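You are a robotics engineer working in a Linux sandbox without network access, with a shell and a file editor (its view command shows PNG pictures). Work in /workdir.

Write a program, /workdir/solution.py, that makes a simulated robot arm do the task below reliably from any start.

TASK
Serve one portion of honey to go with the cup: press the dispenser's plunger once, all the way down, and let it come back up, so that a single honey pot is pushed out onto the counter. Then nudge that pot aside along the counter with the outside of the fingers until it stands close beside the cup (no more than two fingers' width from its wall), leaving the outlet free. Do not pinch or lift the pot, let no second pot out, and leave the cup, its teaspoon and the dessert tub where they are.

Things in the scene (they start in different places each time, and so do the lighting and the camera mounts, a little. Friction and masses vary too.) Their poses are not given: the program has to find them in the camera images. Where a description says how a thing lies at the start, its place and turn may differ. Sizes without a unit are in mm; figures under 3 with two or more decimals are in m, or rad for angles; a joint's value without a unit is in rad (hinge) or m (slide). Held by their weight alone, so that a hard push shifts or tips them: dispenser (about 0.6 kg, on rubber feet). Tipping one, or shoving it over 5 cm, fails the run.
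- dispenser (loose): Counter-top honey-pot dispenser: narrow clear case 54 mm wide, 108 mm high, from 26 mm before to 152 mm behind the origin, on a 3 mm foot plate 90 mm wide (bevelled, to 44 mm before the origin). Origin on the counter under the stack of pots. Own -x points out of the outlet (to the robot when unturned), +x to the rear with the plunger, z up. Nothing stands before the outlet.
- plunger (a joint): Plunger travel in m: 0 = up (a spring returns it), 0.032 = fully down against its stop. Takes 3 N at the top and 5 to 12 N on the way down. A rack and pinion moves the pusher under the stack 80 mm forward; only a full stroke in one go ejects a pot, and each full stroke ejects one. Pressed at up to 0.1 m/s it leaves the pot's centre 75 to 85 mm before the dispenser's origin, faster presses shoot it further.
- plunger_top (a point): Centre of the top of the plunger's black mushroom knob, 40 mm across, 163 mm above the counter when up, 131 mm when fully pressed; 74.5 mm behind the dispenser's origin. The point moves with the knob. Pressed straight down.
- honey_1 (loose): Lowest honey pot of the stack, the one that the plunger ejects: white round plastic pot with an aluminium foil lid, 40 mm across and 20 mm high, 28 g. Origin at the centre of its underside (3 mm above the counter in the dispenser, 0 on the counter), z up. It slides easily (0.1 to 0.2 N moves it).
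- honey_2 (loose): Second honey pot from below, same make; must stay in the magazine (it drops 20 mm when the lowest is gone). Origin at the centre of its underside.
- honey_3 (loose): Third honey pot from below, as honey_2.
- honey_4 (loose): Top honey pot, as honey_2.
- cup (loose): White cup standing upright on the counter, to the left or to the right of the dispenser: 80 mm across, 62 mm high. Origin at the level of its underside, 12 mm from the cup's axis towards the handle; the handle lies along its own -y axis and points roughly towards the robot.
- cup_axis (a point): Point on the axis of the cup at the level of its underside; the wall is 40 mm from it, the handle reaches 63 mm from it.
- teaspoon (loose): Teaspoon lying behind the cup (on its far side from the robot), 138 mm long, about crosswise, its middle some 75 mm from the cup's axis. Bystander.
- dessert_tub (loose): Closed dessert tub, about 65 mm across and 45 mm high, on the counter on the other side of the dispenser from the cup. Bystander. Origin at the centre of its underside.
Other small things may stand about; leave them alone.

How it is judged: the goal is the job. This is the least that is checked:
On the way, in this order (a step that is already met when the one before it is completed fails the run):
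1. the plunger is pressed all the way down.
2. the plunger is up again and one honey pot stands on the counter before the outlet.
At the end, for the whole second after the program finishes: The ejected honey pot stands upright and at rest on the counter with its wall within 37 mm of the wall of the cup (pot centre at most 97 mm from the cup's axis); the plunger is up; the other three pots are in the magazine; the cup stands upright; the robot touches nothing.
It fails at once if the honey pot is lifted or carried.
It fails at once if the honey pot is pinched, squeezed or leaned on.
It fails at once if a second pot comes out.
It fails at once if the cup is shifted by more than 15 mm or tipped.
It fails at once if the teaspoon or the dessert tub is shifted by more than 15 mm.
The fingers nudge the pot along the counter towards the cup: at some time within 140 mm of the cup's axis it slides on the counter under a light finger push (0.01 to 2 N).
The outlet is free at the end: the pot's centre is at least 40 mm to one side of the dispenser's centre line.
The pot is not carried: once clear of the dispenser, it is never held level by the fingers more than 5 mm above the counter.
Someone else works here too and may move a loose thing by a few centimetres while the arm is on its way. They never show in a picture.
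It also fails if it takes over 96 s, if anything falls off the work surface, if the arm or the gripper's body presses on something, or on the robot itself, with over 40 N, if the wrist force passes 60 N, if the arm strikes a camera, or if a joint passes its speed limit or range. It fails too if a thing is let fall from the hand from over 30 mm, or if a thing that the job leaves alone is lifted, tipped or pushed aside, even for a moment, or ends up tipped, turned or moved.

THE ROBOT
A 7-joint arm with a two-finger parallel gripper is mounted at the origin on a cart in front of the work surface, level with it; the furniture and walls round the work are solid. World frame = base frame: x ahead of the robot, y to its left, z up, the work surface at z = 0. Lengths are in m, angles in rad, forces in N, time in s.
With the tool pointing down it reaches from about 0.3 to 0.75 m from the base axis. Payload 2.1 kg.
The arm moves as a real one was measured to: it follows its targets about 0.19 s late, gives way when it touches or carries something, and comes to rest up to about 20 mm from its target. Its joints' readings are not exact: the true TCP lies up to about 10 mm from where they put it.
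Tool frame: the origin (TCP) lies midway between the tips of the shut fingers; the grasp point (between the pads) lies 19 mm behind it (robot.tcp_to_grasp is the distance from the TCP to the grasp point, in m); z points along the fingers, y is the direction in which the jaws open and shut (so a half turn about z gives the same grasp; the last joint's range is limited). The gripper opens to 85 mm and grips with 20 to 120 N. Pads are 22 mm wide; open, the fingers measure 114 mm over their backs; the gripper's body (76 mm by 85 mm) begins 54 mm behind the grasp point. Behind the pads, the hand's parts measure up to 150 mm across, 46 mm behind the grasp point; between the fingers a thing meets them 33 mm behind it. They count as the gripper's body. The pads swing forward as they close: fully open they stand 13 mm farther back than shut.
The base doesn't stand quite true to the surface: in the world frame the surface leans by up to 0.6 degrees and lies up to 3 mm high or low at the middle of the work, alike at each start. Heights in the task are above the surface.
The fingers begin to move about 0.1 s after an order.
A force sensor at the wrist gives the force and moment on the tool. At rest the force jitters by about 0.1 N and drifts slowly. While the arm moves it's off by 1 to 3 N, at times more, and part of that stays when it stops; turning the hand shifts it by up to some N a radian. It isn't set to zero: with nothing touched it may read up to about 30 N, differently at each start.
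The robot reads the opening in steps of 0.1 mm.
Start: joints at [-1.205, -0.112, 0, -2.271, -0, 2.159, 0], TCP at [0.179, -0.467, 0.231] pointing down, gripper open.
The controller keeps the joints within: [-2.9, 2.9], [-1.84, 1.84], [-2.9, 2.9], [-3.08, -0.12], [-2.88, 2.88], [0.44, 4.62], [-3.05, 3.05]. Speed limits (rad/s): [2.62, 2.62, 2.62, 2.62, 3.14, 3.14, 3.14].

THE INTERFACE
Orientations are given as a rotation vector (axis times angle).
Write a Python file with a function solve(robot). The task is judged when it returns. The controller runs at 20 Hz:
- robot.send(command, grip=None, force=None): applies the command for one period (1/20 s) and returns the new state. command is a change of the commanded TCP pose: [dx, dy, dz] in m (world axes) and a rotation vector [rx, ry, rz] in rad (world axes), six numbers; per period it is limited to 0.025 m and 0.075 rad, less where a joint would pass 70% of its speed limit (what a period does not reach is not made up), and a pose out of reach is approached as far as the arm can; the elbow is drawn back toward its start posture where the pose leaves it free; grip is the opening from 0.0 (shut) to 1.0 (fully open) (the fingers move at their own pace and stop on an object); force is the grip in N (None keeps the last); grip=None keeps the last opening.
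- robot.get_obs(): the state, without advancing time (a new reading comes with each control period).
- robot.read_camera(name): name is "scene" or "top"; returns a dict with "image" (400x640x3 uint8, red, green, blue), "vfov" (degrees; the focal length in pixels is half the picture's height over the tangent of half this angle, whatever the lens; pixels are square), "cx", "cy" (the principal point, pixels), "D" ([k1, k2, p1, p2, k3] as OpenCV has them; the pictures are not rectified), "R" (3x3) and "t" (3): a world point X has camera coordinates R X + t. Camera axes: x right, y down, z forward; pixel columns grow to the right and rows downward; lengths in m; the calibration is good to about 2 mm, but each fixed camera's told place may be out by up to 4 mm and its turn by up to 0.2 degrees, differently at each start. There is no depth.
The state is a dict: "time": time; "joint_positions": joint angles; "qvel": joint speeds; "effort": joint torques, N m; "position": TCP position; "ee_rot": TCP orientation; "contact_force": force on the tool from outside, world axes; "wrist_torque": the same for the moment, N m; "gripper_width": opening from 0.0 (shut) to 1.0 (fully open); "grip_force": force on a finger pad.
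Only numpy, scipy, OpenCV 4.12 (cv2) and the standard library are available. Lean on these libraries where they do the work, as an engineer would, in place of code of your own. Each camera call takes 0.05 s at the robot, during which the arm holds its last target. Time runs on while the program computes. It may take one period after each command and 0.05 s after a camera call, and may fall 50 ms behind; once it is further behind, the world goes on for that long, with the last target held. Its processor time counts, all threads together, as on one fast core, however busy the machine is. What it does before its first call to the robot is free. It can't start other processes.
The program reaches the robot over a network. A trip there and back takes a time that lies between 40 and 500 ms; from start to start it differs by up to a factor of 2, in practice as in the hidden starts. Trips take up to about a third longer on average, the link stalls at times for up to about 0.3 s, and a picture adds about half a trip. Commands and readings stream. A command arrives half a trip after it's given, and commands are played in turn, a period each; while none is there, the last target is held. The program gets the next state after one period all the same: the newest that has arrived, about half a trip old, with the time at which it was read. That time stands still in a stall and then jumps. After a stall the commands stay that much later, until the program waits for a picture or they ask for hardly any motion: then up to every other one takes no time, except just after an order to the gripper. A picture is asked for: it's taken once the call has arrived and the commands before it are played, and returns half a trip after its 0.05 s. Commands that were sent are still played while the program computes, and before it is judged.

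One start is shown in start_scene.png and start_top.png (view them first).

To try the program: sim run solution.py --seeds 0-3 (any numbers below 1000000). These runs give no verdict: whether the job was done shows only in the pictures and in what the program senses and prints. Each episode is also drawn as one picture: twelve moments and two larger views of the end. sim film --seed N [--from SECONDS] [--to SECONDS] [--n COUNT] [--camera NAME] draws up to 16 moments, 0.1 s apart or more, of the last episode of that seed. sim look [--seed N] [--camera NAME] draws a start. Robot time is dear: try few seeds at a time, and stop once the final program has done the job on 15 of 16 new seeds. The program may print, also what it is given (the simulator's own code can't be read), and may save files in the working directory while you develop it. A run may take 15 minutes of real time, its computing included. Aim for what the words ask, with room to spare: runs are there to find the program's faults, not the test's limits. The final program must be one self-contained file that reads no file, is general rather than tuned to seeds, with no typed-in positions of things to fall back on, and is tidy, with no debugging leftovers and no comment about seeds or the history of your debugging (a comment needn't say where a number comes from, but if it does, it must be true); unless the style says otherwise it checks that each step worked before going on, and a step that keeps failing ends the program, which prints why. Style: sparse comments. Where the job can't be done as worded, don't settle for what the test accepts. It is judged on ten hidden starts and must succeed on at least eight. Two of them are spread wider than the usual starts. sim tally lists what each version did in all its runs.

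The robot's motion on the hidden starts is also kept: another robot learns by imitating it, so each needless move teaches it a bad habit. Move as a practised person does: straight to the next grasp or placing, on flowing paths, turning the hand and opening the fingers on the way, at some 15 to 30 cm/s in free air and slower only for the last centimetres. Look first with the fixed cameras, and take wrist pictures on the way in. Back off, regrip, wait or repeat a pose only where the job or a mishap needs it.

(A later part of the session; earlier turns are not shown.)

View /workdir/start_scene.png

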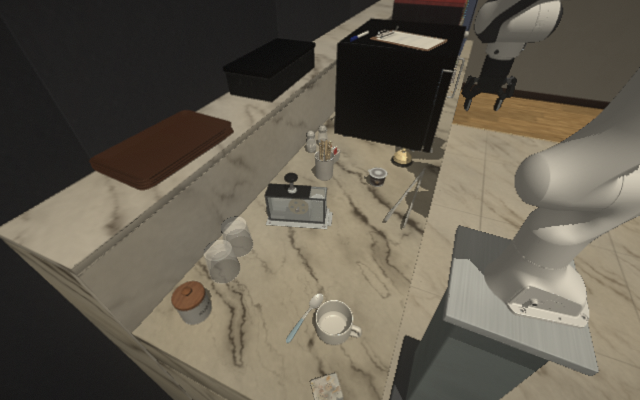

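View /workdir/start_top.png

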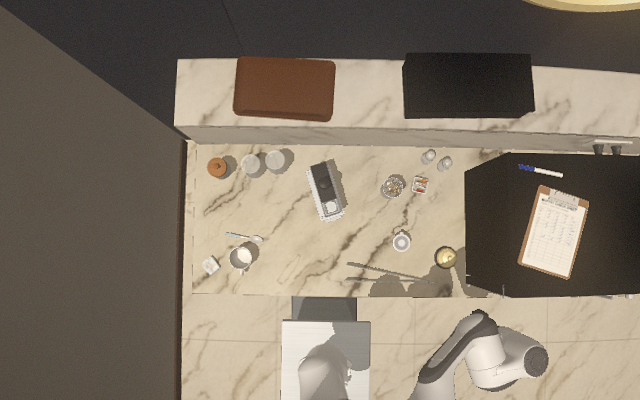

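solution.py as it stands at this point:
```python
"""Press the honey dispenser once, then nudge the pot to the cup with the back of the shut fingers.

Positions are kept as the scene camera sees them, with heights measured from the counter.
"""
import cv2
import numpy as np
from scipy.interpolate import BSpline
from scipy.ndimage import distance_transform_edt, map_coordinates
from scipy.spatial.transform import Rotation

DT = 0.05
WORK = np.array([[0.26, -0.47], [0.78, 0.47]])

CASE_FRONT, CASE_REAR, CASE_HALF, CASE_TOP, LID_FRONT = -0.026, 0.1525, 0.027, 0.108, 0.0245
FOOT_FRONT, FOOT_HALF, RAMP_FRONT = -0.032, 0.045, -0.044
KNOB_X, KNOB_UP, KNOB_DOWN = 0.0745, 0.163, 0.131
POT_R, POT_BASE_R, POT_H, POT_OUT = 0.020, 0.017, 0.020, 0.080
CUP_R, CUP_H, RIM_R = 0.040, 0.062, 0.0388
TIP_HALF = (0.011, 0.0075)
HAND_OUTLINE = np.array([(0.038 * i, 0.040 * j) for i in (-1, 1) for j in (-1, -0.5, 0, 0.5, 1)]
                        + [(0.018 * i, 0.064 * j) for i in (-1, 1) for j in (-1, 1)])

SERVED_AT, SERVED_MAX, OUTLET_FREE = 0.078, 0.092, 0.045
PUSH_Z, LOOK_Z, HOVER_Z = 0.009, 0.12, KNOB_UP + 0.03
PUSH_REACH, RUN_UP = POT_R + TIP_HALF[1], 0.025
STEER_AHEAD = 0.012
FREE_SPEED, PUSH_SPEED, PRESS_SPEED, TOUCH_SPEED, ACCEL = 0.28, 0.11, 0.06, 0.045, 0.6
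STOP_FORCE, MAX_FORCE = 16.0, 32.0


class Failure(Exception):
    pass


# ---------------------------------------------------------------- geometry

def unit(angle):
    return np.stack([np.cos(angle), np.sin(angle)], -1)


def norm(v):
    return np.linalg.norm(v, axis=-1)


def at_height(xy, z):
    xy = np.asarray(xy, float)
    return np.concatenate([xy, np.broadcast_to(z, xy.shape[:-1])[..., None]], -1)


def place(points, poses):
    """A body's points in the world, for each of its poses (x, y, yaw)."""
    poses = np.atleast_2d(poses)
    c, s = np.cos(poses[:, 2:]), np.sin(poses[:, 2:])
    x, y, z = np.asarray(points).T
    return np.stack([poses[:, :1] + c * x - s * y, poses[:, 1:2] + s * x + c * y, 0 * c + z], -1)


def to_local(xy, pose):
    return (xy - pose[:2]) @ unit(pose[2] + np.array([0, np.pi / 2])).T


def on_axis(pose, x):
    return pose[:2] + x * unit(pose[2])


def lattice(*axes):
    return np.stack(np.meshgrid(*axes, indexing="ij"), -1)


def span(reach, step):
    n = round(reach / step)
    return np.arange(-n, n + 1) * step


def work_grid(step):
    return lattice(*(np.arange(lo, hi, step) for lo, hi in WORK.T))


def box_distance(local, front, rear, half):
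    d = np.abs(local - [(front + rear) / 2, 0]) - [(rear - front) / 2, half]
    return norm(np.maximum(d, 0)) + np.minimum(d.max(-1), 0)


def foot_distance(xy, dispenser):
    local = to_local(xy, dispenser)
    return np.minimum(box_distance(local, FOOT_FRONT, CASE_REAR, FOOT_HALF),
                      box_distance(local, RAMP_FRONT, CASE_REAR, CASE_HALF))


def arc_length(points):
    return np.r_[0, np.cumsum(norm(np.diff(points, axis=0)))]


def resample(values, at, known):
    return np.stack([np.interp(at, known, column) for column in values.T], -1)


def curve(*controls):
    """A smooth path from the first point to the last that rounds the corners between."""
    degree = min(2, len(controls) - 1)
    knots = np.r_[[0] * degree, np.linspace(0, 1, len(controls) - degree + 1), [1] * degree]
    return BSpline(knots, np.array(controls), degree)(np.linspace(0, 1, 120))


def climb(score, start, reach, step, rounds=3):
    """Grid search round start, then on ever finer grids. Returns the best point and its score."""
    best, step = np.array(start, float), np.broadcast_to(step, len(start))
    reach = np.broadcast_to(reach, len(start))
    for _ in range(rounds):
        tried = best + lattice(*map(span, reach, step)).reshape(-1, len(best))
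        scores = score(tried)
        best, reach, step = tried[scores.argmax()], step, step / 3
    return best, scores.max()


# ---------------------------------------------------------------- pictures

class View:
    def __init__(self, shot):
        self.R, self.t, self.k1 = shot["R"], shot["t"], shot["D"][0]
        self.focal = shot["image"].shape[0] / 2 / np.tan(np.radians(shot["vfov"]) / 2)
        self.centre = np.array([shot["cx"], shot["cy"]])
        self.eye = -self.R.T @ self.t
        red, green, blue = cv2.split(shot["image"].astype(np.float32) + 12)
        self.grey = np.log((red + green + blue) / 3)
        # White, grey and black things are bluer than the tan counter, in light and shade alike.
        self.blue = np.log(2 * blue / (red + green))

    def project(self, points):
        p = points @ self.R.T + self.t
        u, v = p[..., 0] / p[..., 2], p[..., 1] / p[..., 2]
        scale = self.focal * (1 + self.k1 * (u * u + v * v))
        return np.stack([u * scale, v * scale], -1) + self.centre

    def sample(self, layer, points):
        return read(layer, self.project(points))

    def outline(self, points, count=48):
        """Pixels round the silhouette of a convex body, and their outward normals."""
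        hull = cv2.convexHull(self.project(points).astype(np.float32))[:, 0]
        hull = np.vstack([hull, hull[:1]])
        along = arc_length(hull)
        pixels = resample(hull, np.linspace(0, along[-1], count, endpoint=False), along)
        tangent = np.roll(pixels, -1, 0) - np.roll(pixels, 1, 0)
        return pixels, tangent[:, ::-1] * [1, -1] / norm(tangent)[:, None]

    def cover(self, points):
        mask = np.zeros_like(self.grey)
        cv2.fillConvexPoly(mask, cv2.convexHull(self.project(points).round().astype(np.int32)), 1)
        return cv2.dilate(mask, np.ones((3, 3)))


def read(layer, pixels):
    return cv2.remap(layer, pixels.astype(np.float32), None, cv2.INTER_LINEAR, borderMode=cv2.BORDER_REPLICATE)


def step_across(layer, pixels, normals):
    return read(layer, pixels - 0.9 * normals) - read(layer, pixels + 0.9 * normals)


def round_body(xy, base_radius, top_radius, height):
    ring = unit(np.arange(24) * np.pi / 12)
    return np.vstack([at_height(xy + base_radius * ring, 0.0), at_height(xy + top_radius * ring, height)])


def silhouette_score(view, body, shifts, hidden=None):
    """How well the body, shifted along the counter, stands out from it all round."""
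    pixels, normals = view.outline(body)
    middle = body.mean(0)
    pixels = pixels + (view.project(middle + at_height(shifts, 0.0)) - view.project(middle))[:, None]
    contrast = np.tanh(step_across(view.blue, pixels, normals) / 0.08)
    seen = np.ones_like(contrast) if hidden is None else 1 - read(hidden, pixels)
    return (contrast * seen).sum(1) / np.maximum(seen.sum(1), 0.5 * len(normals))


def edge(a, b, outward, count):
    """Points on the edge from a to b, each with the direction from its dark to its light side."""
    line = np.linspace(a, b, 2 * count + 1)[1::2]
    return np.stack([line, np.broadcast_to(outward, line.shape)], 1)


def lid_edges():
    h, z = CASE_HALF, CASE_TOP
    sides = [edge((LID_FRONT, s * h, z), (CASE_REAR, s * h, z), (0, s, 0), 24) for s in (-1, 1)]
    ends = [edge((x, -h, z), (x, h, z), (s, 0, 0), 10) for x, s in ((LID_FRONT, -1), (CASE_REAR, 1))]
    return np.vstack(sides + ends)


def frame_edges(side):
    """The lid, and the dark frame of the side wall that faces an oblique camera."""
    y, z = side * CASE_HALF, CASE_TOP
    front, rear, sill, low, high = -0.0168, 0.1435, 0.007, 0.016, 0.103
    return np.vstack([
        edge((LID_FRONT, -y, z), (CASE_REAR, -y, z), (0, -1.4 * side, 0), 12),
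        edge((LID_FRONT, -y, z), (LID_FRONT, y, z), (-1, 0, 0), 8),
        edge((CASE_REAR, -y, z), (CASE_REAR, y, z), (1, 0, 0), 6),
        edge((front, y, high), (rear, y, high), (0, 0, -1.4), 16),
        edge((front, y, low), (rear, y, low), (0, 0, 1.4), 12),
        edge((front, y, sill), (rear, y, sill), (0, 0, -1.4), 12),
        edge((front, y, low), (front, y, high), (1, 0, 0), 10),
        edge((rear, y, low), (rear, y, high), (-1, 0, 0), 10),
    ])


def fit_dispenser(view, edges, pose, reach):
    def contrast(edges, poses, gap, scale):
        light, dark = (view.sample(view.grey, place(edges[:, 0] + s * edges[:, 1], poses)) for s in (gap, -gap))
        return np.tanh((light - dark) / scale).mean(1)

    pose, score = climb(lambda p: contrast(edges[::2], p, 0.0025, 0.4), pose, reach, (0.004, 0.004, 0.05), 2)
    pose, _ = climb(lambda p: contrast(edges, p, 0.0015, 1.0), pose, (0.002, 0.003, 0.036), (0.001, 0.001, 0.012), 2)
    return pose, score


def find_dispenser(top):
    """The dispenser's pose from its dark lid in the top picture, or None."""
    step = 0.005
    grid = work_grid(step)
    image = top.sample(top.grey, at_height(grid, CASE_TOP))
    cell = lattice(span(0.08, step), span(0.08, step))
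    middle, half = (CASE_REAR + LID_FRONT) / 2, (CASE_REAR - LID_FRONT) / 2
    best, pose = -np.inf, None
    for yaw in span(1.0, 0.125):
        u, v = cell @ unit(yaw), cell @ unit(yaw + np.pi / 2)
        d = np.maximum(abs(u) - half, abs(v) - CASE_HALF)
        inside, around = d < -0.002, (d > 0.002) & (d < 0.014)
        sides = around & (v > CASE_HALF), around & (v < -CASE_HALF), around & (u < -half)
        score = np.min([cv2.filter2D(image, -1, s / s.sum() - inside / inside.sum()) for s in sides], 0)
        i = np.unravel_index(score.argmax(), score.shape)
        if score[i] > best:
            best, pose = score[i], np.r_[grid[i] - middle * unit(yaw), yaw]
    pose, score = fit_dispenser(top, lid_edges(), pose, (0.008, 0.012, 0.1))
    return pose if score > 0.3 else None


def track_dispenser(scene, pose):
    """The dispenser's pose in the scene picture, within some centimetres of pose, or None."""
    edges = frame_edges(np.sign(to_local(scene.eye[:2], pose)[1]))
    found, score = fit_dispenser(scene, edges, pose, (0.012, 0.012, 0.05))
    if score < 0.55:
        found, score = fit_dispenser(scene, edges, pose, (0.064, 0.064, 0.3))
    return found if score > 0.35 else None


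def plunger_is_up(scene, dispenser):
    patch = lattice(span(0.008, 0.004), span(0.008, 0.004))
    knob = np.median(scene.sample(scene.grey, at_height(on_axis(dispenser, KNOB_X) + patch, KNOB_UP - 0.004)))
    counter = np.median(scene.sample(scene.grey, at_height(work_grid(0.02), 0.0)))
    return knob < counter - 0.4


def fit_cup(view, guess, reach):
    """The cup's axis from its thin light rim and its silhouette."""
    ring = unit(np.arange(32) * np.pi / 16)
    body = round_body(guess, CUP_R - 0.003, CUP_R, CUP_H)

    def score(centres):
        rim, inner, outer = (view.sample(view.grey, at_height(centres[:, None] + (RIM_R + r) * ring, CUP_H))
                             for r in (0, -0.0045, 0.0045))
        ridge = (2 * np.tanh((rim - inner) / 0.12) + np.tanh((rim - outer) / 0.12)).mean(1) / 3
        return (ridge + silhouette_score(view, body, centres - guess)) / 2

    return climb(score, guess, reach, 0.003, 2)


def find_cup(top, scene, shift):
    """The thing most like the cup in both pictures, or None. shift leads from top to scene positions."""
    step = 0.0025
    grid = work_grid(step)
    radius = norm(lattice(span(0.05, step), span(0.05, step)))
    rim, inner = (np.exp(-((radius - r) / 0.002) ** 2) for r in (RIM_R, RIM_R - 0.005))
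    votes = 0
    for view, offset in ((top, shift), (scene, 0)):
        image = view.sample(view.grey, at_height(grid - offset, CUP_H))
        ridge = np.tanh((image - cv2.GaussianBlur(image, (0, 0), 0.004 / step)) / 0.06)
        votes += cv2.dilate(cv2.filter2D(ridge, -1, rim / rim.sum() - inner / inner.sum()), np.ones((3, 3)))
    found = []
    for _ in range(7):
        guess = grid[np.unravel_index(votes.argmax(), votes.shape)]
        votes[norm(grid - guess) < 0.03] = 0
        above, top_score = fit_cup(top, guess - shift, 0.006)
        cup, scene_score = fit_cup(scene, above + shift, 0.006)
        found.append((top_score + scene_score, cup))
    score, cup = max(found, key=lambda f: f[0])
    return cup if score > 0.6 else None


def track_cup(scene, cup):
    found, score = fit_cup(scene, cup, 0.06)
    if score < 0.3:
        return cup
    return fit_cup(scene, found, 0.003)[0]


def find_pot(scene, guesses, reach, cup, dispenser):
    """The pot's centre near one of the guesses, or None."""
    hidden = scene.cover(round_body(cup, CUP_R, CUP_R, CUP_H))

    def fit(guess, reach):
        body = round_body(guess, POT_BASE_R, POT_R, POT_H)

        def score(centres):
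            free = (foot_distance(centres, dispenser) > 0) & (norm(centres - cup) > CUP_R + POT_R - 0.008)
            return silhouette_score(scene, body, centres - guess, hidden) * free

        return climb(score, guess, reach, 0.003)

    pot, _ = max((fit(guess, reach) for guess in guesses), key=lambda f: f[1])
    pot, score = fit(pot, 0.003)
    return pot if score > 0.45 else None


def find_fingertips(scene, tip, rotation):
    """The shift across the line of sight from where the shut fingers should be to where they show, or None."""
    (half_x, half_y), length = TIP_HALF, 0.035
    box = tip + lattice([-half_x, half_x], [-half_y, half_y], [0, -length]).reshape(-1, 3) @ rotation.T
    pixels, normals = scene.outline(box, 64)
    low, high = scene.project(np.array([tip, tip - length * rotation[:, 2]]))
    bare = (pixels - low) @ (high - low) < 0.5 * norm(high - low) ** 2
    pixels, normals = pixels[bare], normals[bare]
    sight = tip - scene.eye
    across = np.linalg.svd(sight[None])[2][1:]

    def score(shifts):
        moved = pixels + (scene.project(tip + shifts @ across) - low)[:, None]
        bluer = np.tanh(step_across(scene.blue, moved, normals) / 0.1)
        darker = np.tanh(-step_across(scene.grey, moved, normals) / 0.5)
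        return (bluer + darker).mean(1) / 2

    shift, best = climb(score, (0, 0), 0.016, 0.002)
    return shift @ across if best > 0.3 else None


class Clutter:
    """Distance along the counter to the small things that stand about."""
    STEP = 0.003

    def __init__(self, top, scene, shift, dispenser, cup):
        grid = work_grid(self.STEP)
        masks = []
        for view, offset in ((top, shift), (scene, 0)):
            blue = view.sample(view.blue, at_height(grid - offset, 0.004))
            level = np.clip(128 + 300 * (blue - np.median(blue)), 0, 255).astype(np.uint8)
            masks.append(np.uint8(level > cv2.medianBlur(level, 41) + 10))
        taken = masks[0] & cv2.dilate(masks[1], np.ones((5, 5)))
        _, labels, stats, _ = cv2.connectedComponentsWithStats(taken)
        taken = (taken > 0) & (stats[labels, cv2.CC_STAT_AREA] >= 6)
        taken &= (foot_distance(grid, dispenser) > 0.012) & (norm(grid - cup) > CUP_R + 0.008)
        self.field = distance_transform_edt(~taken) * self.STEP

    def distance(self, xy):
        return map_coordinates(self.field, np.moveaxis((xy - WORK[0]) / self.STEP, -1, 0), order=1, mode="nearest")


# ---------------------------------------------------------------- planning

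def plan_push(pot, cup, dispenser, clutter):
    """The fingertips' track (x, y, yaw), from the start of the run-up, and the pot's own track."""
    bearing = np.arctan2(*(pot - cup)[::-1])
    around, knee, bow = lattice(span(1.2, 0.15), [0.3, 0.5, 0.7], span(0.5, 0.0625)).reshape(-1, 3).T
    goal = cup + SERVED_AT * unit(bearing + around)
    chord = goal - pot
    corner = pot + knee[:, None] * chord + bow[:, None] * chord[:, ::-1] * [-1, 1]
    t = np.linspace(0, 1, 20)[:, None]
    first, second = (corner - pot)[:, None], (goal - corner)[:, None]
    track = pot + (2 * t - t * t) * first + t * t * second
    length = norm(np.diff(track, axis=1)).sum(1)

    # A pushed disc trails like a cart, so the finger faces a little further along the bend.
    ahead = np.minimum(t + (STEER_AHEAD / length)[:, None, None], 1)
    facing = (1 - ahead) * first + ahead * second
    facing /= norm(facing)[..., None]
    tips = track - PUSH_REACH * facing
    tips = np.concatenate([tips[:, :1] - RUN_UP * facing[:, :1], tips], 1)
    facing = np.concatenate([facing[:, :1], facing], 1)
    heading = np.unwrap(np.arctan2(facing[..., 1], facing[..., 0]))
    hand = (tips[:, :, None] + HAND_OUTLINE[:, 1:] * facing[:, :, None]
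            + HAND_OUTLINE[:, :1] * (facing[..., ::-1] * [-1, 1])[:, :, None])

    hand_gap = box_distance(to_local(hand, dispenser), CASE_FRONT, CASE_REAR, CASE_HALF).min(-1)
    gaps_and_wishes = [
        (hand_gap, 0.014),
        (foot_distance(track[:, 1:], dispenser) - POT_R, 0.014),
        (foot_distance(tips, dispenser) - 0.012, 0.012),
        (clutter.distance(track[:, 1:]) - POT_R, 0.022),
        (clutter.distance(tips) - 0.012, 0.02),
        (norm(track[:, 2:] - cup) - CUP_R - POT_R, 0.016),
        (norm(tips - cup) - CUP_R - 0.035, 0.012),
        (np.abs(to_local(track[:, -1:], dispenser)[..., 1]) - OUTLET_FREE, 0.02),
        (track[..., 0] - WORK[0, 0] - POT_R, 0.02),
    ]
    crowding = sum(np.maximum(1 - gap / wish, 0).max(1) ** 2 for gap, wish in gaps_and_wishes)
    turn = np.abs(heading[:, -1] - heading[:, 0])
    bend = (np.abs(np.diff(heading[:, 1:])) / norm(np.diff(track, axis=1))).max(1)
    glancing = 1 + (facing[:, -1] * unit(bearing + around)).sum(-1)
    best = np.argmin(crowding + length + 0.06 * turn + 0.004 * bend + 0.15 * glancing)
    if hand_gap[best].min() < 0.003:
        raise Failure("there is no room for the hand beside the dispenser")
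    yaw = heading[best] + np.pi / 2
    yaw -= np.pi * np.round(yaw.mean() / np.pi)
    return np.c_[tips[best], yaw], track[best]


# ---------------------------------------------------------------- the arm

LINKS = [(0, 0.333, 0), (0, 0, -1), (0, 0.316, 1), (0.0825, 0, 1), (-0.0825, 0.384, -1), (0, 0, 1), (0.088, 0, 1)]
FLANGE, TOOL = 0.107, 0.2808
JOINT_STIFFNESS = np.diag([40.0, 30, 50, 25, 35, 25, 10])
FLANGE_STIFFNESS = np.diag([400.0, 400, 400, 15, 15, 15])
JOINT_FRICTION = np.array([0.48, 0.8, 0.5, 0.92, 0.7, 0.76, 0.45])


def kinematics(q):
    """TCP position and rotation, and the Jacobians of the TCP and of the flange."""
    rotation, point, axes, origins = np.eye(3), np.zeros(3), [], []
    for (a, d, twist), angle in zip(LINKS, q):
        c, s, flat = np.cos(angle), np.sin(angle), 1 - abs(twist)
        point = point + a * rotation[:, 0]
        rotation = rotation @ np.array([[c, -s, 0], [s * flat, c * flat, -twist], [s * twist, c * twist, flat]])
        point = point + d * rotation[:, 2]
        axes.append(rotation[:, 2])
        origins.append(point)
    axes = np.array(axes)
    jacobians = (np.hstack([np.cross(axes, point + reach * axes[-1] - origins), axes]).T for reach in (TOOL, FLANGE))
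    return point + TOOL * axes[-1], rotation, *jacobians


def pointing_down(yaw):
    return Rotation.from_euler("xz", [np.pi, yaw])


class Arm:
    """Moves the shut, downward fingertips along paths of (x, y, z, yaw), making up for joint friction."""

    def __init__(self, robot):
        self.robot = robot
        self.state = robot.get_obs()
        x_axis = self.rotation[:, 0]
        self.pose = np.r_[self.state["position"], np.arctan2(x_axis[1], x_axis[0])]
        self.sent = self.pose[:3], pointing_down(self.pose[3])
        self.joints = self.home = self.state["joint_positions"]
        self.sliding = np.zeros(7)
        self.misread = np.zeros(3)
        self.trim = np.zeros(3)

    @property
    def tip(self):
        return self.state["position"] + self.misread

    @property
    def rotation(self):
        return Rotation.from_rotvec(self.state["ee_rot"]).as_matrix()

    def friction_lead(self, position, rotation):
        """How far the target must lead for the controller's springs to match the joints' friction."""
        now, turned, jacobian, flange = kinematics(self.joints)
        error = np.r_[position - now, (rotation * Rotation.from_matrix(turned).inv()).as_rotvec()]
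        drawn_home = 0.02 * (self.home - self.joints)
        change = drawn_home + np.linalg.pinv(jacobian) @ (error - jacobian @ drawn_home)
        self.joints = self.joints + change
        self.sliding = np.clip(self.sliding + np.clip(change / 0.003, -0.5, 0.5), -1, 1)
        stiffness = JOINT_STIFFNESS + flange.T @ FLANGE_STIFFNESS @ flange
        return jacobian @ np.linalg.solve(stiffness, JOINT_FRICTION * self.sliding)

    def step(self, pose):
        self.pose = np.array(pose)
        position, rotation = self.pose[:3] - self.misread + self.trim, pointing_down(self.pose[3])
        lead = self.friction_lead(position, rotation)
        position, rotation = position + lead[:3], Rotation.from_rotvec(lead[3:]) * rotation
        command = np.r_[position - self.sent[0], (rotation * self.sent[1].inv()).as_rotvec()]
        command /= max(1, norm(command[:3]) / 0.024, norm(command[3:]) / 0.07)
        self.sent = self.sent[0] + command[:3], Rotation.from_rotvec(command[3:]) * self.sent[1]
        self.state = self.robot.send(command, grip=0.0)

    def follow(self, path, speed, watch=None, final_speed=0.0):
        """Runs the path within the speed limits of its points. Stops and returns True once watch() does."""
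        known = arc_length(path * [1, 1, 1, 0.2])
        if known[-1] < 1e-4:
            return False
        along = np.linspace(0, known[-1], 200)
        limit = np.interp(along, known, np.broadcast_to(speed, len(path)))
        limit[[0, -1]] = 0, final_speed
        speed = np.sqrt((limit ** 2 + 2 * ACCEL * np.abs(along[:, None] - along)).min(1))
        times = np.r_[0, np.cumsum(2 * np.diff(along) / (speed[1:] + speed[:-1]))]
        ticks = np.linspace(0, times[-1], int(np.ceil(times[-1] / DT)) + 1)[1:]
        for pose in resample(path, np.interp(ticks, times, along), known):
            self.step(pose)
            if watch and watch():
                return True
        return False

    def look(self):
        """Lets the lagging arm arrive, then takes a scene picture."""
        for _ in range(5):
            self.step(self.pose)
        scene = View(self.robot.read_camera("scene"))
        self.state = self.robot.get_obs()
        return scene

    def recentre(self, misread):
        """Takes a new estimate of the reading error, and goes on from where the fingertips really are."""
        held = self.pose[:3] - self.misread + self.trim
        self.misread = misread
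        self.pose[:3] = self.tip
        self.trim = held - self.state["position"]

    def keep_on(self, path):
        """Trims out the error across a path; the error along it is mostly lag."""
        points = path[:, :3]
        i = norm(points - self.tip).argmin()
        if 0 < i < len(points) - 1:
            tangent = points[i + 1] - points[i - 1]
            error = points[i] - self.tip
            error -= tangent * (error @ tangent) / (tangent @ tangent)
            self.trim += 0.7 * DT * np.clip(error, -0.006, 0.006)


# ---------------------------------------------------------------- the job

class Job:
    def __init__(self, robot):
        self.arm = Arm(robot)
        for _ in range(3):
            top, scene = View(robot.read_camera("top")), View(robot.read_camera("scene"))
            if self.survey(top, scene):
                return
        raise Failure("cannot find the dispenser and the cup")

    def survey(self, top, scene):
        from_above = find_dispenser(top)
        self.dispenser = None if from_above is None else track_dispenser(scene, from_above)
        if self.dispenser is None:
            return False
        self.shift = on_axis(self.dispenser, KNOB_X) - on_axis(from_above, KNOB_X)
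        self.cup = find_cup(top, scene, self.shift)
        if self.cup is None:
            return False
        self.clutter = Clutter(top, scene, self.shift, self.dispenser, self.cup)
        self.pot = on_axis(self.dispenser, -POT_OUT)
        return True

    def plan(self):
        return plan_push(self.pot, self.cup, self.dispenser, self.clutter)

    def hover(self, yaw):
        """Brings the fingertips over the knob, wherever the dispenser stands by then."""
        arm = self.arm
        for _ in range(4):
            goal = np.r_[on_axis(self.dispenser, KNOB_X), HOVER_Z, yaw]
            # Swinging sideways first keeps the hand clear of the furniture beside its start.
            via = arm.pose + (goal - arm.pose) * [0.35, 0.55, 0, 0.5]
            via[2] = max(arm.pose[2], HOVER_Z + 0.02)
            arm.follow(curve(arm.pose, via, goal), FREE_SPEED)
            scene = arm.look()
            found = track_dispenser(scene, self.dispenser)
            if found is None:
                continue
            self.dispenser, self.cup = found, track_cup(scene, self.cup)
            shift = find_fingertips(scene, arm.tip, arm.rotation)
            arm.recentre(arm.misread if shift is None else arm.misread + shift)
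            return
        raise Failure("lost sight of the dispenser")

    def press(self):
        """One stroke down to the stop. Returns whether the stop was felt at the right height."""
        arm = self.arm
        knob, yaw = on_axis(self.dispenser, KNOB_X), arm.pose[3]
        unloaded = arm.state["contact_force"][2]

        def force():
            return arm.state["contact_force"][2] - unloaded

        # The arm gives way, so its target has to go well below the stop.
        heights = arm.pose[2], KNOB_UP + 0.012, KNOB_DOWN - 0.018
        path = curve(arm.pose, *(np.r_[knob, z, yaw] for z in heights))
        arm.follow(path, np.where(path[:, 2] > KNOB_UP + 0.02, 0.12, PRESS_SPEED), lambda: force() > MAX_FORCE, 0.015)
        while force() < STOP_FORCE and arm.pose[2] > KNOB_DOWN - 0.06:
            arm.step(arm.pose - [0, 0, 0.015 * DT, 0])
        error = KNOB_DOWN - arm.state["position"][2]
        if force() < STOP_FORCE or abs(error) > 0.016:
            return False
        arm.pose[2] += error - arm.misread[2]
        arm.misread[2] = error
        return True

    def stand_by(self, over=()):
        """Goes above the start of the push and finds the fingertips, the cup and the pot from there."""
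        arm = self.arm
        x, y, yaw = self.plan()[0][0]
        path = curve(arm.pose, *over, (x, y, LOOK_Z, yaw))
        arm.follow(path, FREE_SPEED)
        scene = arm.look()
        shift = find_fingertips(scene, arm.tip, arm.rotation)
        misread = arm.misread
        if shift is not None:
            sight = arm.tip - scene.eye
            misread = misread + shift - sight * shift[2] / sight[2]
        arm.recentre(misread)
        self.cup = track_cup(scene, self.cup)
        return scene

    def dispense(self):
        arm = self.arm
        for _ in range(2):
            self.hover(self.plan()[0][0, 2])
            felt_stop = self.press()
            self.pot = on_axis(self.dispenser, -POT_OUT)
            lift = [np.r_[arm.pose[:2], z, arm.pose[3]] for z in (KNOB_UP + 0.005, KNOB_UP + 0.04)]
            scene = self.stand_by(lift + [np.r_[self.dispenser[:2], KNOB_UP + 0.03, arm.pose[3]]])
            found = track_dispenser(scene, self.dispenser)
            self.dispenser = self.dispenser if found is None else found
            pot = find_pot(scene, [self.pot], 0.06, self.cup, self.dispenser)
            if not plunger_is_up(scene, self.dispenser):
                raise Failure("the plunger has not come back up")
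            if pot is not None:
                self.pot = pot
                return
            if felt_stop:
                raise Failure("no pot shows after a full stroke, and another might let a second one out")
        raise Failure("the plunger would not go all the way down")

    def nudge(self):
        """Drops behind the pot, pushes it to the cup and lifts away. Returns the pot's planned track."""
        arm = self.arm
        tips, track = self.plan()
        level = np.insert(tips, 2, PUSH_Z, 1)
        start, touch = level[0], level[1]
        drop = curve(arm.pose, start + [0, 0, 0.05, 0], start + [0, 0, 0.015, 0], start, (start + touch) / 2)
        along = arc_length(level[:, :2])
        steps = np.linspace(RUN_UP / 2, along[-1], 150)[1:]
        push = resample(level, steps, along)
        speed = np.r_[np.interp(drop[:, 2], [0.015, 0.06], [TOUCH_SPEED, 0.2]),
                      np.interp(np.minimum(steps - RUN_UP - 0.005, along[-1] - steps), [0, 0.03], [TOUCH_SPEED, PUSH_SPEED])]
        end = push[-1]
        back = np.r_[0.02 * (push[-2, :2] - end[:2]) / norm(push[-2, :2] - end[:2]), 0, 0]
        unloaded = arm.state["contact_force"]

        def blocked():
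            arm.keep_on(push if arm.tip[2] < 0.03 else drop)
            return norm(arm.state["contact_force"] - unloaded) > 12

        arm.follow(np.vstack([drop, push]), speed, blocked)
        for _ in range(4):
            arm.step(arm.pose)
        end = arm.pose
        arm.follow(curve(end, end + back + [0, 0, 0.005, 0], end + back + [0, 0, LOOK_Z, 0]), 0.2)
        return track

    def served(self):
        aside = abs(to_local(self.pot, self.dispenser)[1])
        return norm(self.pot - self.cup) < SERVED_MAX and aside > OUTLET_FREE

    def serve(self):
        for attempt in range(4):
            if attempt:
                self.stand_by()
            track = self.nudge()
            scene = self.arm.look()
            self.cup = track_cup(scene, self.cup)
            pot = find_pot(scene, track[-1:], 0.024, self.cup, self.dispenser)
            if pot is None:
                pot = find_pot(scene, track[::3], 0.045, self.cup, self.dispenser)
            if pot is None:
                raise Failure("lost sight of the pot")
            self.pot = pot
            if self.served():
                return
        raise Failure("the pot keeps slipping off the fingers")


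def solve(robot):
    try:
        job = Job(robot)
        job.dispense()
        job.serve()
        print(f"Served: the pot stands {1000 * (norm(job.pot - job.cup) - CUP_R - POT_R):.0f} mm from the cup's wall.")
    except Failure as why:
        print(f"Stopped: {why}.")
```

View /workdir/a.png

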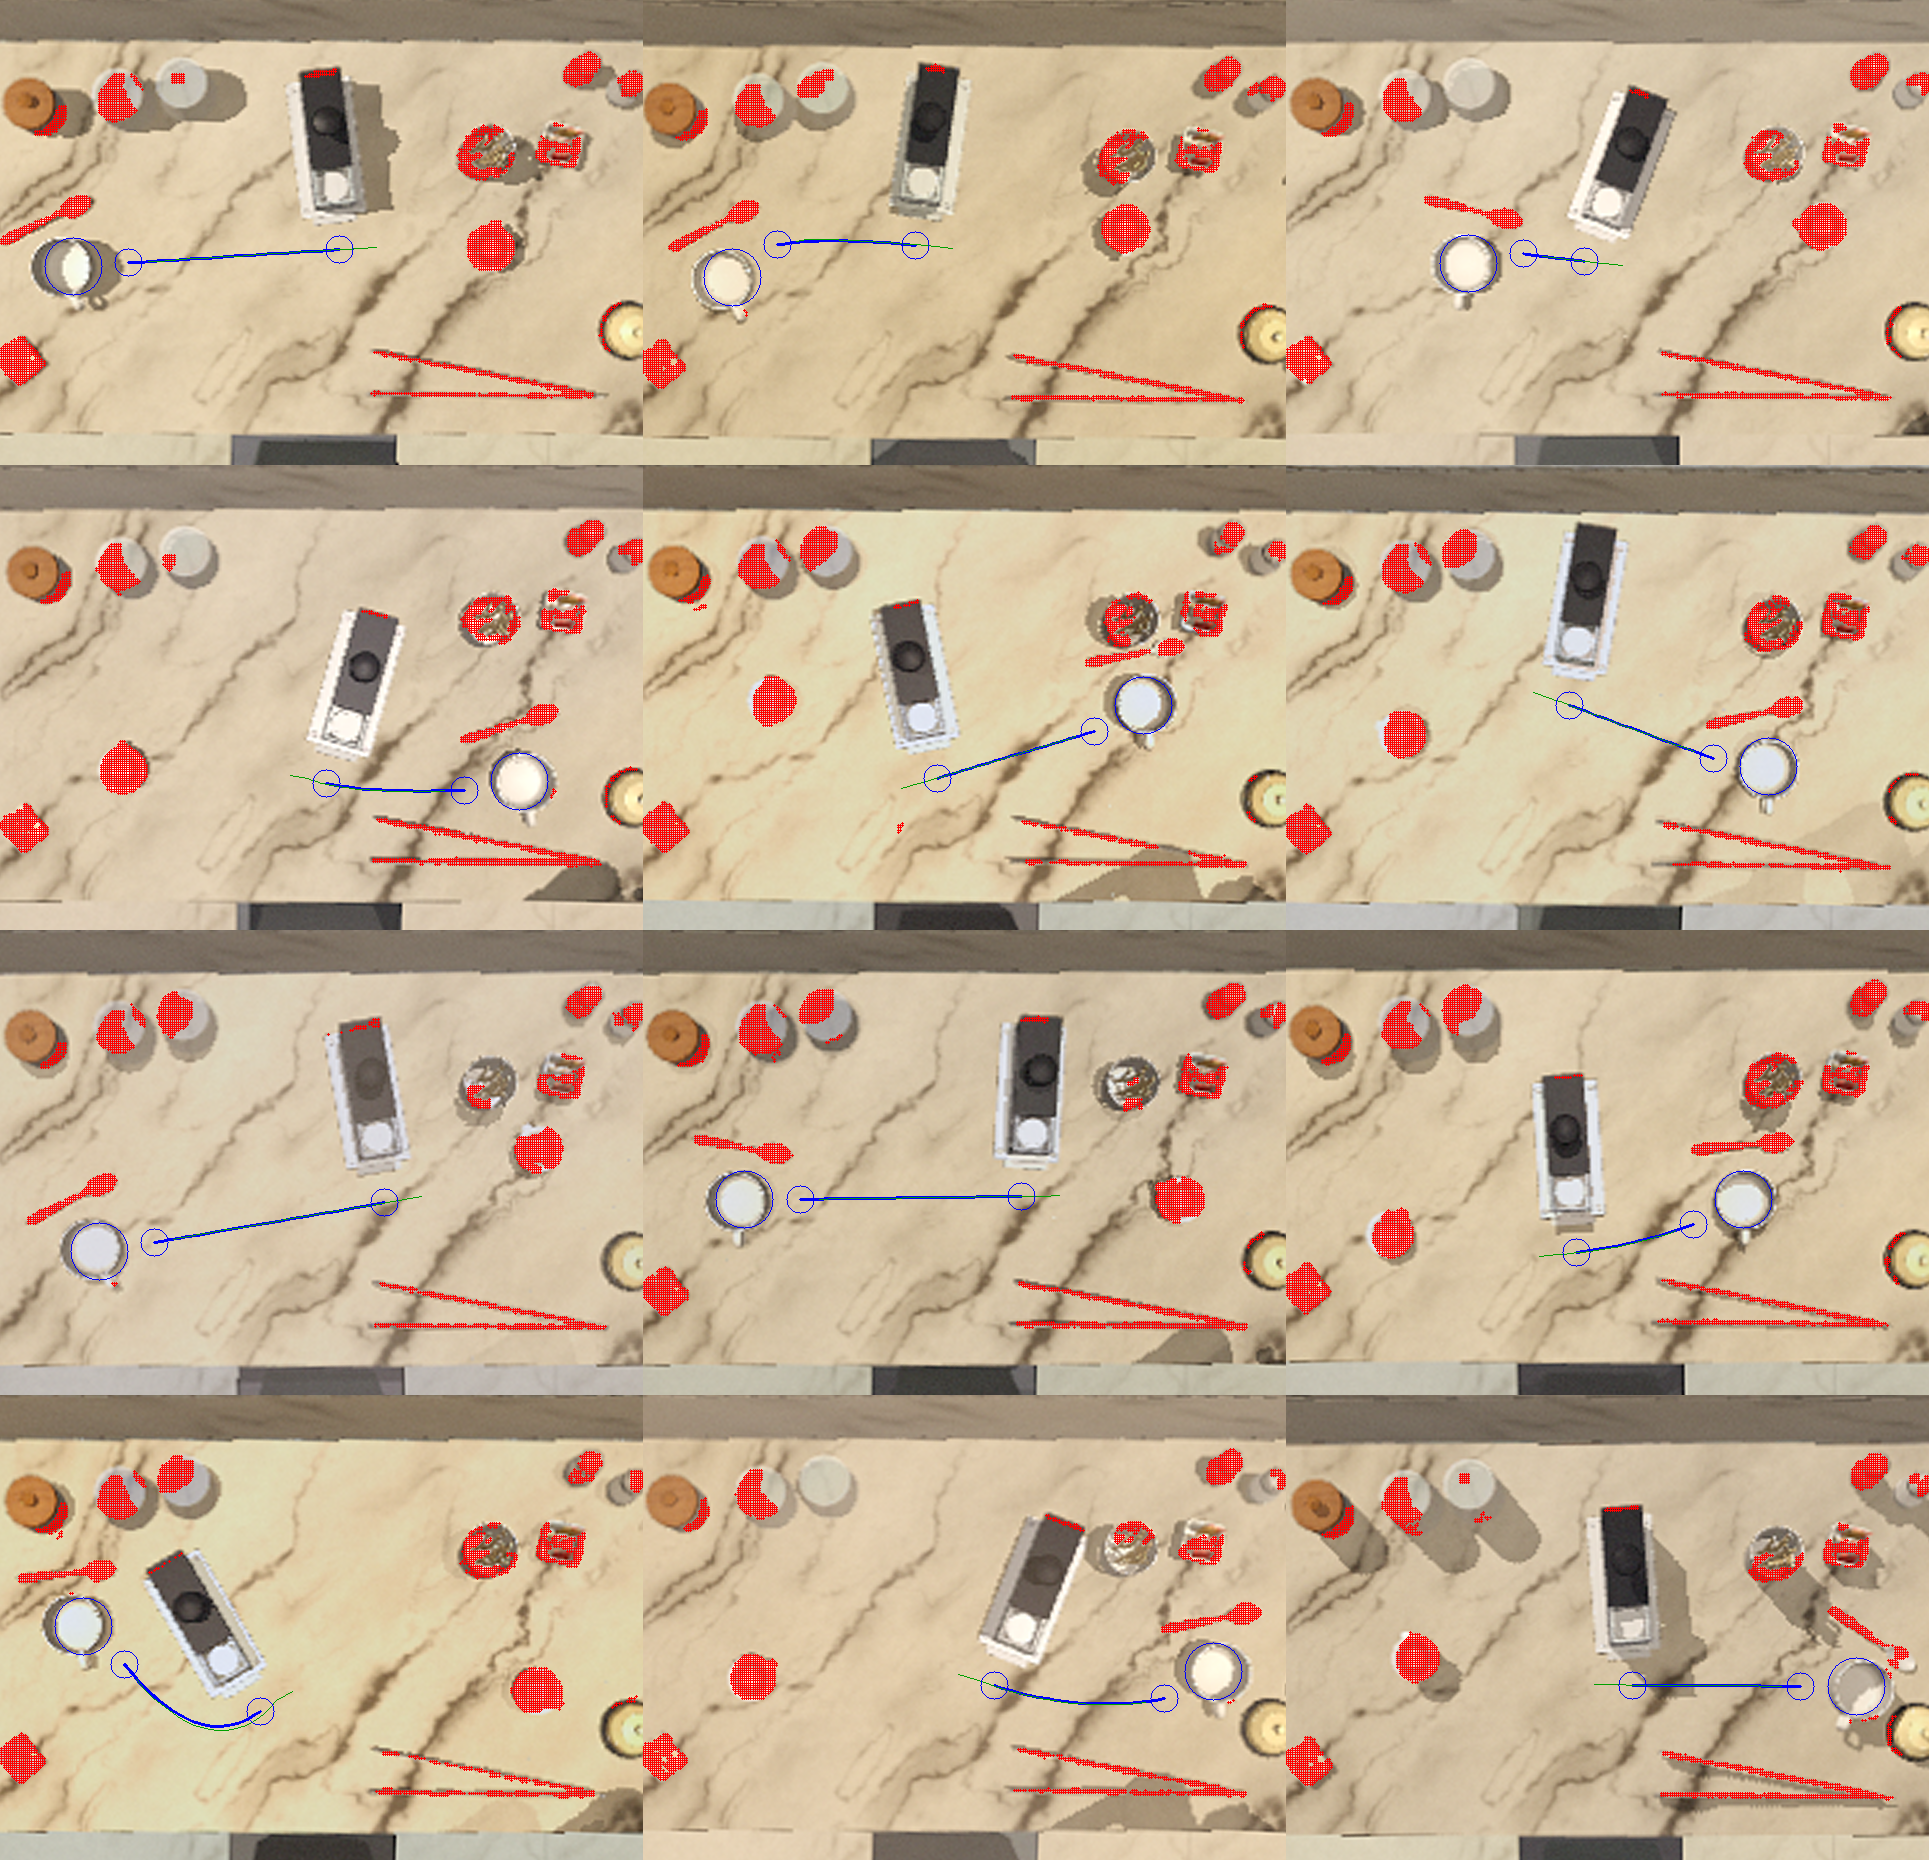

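```bash
cd /workdir; python3 - <<'E'
s=open('solution.py').read()
s=s.replace("CUP_R, CUP_H, RIM_R = 0.040, 0.062, 0.0388","CUP_R, CUP_H, RIM_R, HANDLE_REACH = 0.040, 0.062, 0.0388, 0.063")
s=s.replace('''def track_cup(scene, cup):''','''def find_handle(top, cup):
    """The handle's direction from the cup's axis, on the side towards the robot."""
    angles = np.pi + span(1.2, 0.05)
    spokes = cup + np.linspace(CUP_R + 0.008, HANDLE_REACH - 0.004, 6)[:, None] * unit(angles)[:, None]
    blue = top.sample(top.blue, at_height(spokes, 0.05)).mean(1)
    return angles[2 + np.convolve(blue, np.ones(5), "valid").argmax()]


def track_cup(scene, cup):''')
s=s.replace("def plan_push(pot, cup, dispenser, clutter):","def plan_push(pot, cup, handle, dispenser, clutter):")
s=s.replace('''        (norm(tips - cup) - CUP_R - 0.035''','''        (box_distance(to_local(track[:, 2:], np.r_[cup, handle]), 0, HANDLE_REACH, 0.007) - POT_R, 0.018),
        (norm(tips - cup) - CUP_R - 0.035''')
s=s.replace('''        self.clutter = Clutter(''','''        self.handle = find_handle(top, self.cup - self.shift)
        self.clutter = Clutter(''').replace("plan_push(self.pot, self.cup, self.dispenser","plan_push(self.pot, self.cup, self.handle, self.dispenser")
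open('solution.py','w').write(s)
E
cat > mk.py <<'E'
import sys
s=open('solution.py').read()
s=s.replace("    return pose, score\n","    P('disp',pose,score)\n    return pose, score\n")
s=s.replace("    return pot if score","    P('pot',pot,score)\n    return pot if score")
s=s.replace("    return shift @ across if","    P('finger',shift@across*1000,best); EV.append(('finger',len(SH)-1,tip,rotation,shift@across))\n    return shift @ across if")
s=s.replace("    if score < 0.3:\n        return cup","    P('cup',found,score)\n    if score < 0.3:\n        return cup")
s=s.replace("        if force() < STOP_FORCE or","        P('stop',error*1000,force())\n        if force() < STOP_FORCE or")
s=s.replace("        level = np.insert","        P('push',track[0],track[-1],'turn',tips[-1,2]-tips[0,2],'misread',arm.misread*1000,'trim',arm.trim*1000,'out',to_local(self.pot,self.dispenser)*1000); EV.append(('push',len(LOG),tips,track))\n        level = np.insert")
s=s.replace("        self.state = self.robot.send(command, grip=0.0)","        self.state = self.robot.send(command, grip=0.0); LOG.append((self.pose.copy(),self.misread.copy(),self.trim.copy(),self.joints,self.state))")
s=s.replace("            if self.served():","            P('end-goal',(pot-track[-1])*1000,'lateral',1000*np.cross(np.r_[unit(np.arctan2(*(track[-1]-track[-2])[::-1])),0],np.r_[pot-track[-1],0])[2]); self.track=track\n            if self.served():")
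s=s.replace("        job = Job(robot)","        job = Job(robot); EV.append(('job',job)); P('start',job.dispenser,job.cup)")
s=s.replace("def solve(robot):","def solve0(robot):")
s+='''
import pickle, os
np.set_printoptions(suppress=True,precision=3,linewidth=200)
LOG,SH,EV=[],[],[]
def P(*a): print(round(LOG[-1][4]['time'],1) if LOG else 0,*[np.round(x,3) if not isinstance(x,str) else x for x in a])
class Proxy:
    def __init__(s,r): s.r=r; s.send=r.send; s.get_obs=r.get_obs
    def read_camera(s,n):
        c=s.r.read_camera(n); SH.append((n,c,s.r.get_obs(),len(LOG))); return c
def solve(robot):
    solve0(Proxy(robot)); job=EV.pop(0)[1]; arm=job.arm
    if PROBE and hasattr(job,'track'):
        for xy in (arm.pose[:2].copy(), job.track[0]):
            y=arm.pose[3]
            arm.follow(curve(arm.pose,np.r_[xy,arm.pose[2],y],np.r_[xy,.012,y]),.2)
            for _ in range(10): arm.step(arm.pose)
            f=arm.state['contact_force'][2]
            while arm.state['contact_force'][2]-f<5 and arm.pose[2]>-.04: arm.step(arm.pose-[0,0,.0008,0])
            P('PROBE',arm.tip*1000,'knob',on_axis(job.dispenser,KNOB_X)*1000)
            arm.follow(curve(arm.pose,arm.pose+[0,0,.07,0]),.2)
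    name='/workdir/data/r_%04d_%04d.pkl'%(job.cup[0]*1e4,abs(job.cup[1])*1e4); print(name)
    pickle.dump((LOG,SH,EV,dict(cup=job.cup,pot=job.pot,disp=job.dispenser,handle=job.handle,shift=job.shift)),open(name,'wb'))
PROBE=%s
'''.replace('PROBE=%s','PROBE=%s'%(len(sys.argv)>1))
open('dbg.py','w').write(s)
E
python3 mk.py probe; sim run dbg.py --seeds 1,3,8
```

```text
seed 1: ran (24.24 s, 0.25 s of it while the program computed)
  peaks (forces smoothed over 0.04 s; joint_speed as a share of its limit): {'wrist_N': 20.43, 'joint_speed': 0.45}
  printed:
    0 disp [ 0.587  0.058 -0.146] 0.955
    0 disp [ 0.59   0.056 -0.142] 0.843
    0 start [ 0.59   0.056 -0.142] [0.466 0.324]
    4.5 disp [ 0.59   0.056 -0.142] 0.839
    4.5 cup [0.467 0.323] 0.617
    4.5 finger [-3.96   1.399 -4.613] 0.679
    7.2 stop -5.608 16.191
    9.0 finger [-0.928 -0.591  0.269] 0.841
    9.0 cup [0.466 0.324] 0.611
    9.0 disp [ 0.591  0.057 -0.142] 0.846
    9.0 pot [0.513 0.065] 0.788
    9.0 push [0.513 0.065] [0.511 0.261] turn 0.286 misread [-4.785  0.523 -5.608] trim [-2.029  0.33   3.594] out [-78.962  -2.545]
    14.9 cup [0.465 0.326] 0.487
    14.9 pot [0.509 0.268] 0.837
    14.9 end-goal [-2.     6.667] lateral 0.674
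    Served: the pot stands 14 mm from the cup's wall.
    18.2 PROBE [522.865 215.031  -0.089] knob [664.937  46.132]
    21.9 PROBE [513.002  64.374   0.123] knob [664.937  46.132]
    /workdir/data/r_4645_3260.pkl
seed 3: ran (23.81 s, 0.27 s of it while the program computed)
  peaks (forces smoothed over 0.04 s; joint_speed as a share of its limit): {'wrist_N': 20.03, 'joint_speed': 0.37}
  printed:
    0 disp [ 0.482 -0.029 -0.279] 0.848
    0 disp [ 0.486 -0.028 -0.279] 0.815
    0 start [ 0.486 -0.028 -0.279] [ 0.412 -0.275]
    4.0 disp [ 0.486 -0.028 -0.279] 0.842
    4.0 cup [ 0.412 -0.275] 0.554
    4.0 finger [-1.842  0.822 -2.08 ] 0.566
    6.2 stop -6.028 29.79
    7.9 finger [-3.361 -2.909  2.035] 0.757
    7.9 cup [ 0.412 -0.278] 0.204
    7.9 disp [ 0.488 -0.028 -0.275] 0.809
    7.9 pot [ 0.409 -0.006] 0.809
    7.9 push [ 0.409 -0.006] [ 0.4   -0.198] turn 0.233 misread [-4.722 -4.067 -6.028] trim [-1.186  0.885  3.45 ] out [-81.513  -0.454]
    13.7 cup [ 0.412 -0.274] 0.521
    13.7 pot [ 0.404 -0.198] 0.744
    13.7 end-goal [4. 0.] lateral 3.991
    Served: the pot stands 16 mm from the cup's wall.
    17.3 PROBE [ 397.195 -150.516    0.61 ] knob [559.612 -48.359]
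    21.3 PROBE [409.507  -3.799   0.05 ] knob [559.612 -48.359]
    /workdir/data/r_4120_2744.pkl
seed 8: ran (27.51 s, 0.27 s of it while the program computed)
  peaks (forces smoothed over 0.04 s; joint_speed as a share of its limit): {'wrist_N': 33.08, 'joint_speed': 0.36}
  printed:
    0 disp [0.476 0.129 0.537] 0.905
    0 disp [0.482 0.131 0.549] 0.86
    0 start [0.482 0.131 0.549] [0.532 0.337]
    4.9 disp [0.482 0.131 0.549] 0.872
    4.9 cup [0.532 0.337] 0.628
    4.9 finger [-2.193 -1.947  0.435] 0.492
    7.2 stop -5.733 22.13
    9.0 finger [-0.443 -1.528  1.366] 0.716
    9.0 cup [0.532 0.337] 0.628
    9.0 disp [0.485 0.132 0.541] 0.87
    9.0 pot [0.412 0.088] 0.775
    9.0 push [0.412 0.088] [0.479 0.28 ] turn -1.297 misread [-2.217 -4.817 -5.733] trim [-1.812  3.27   5.875] out [-85.199  -0.292]
    16.5 cup [0.532 0.337] 0.622
    16.5 pot [0.453 0.294] 0.875
    16.5 end-goal [-25.667  14.333] lateral 28.06
    Served: the pot stands 30 mm from the cup's wall.
    20.1 PROBE [445.132 248.875  -0.153] knob [548.541 170.583]
    25.1 PROBE [411.992  90.104  -0.037] knob [548.541 170.583]
    /workdir/data/r_5320_3370.pkl
seed 1 drawn, picture: /workdir/pics/film_17_1.png
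seed 3 drawn, picture: /workdir/pics/film_17_3.png
seed 8 drawn, picture: /workdir/pics/film_17_8.png
3 run
```

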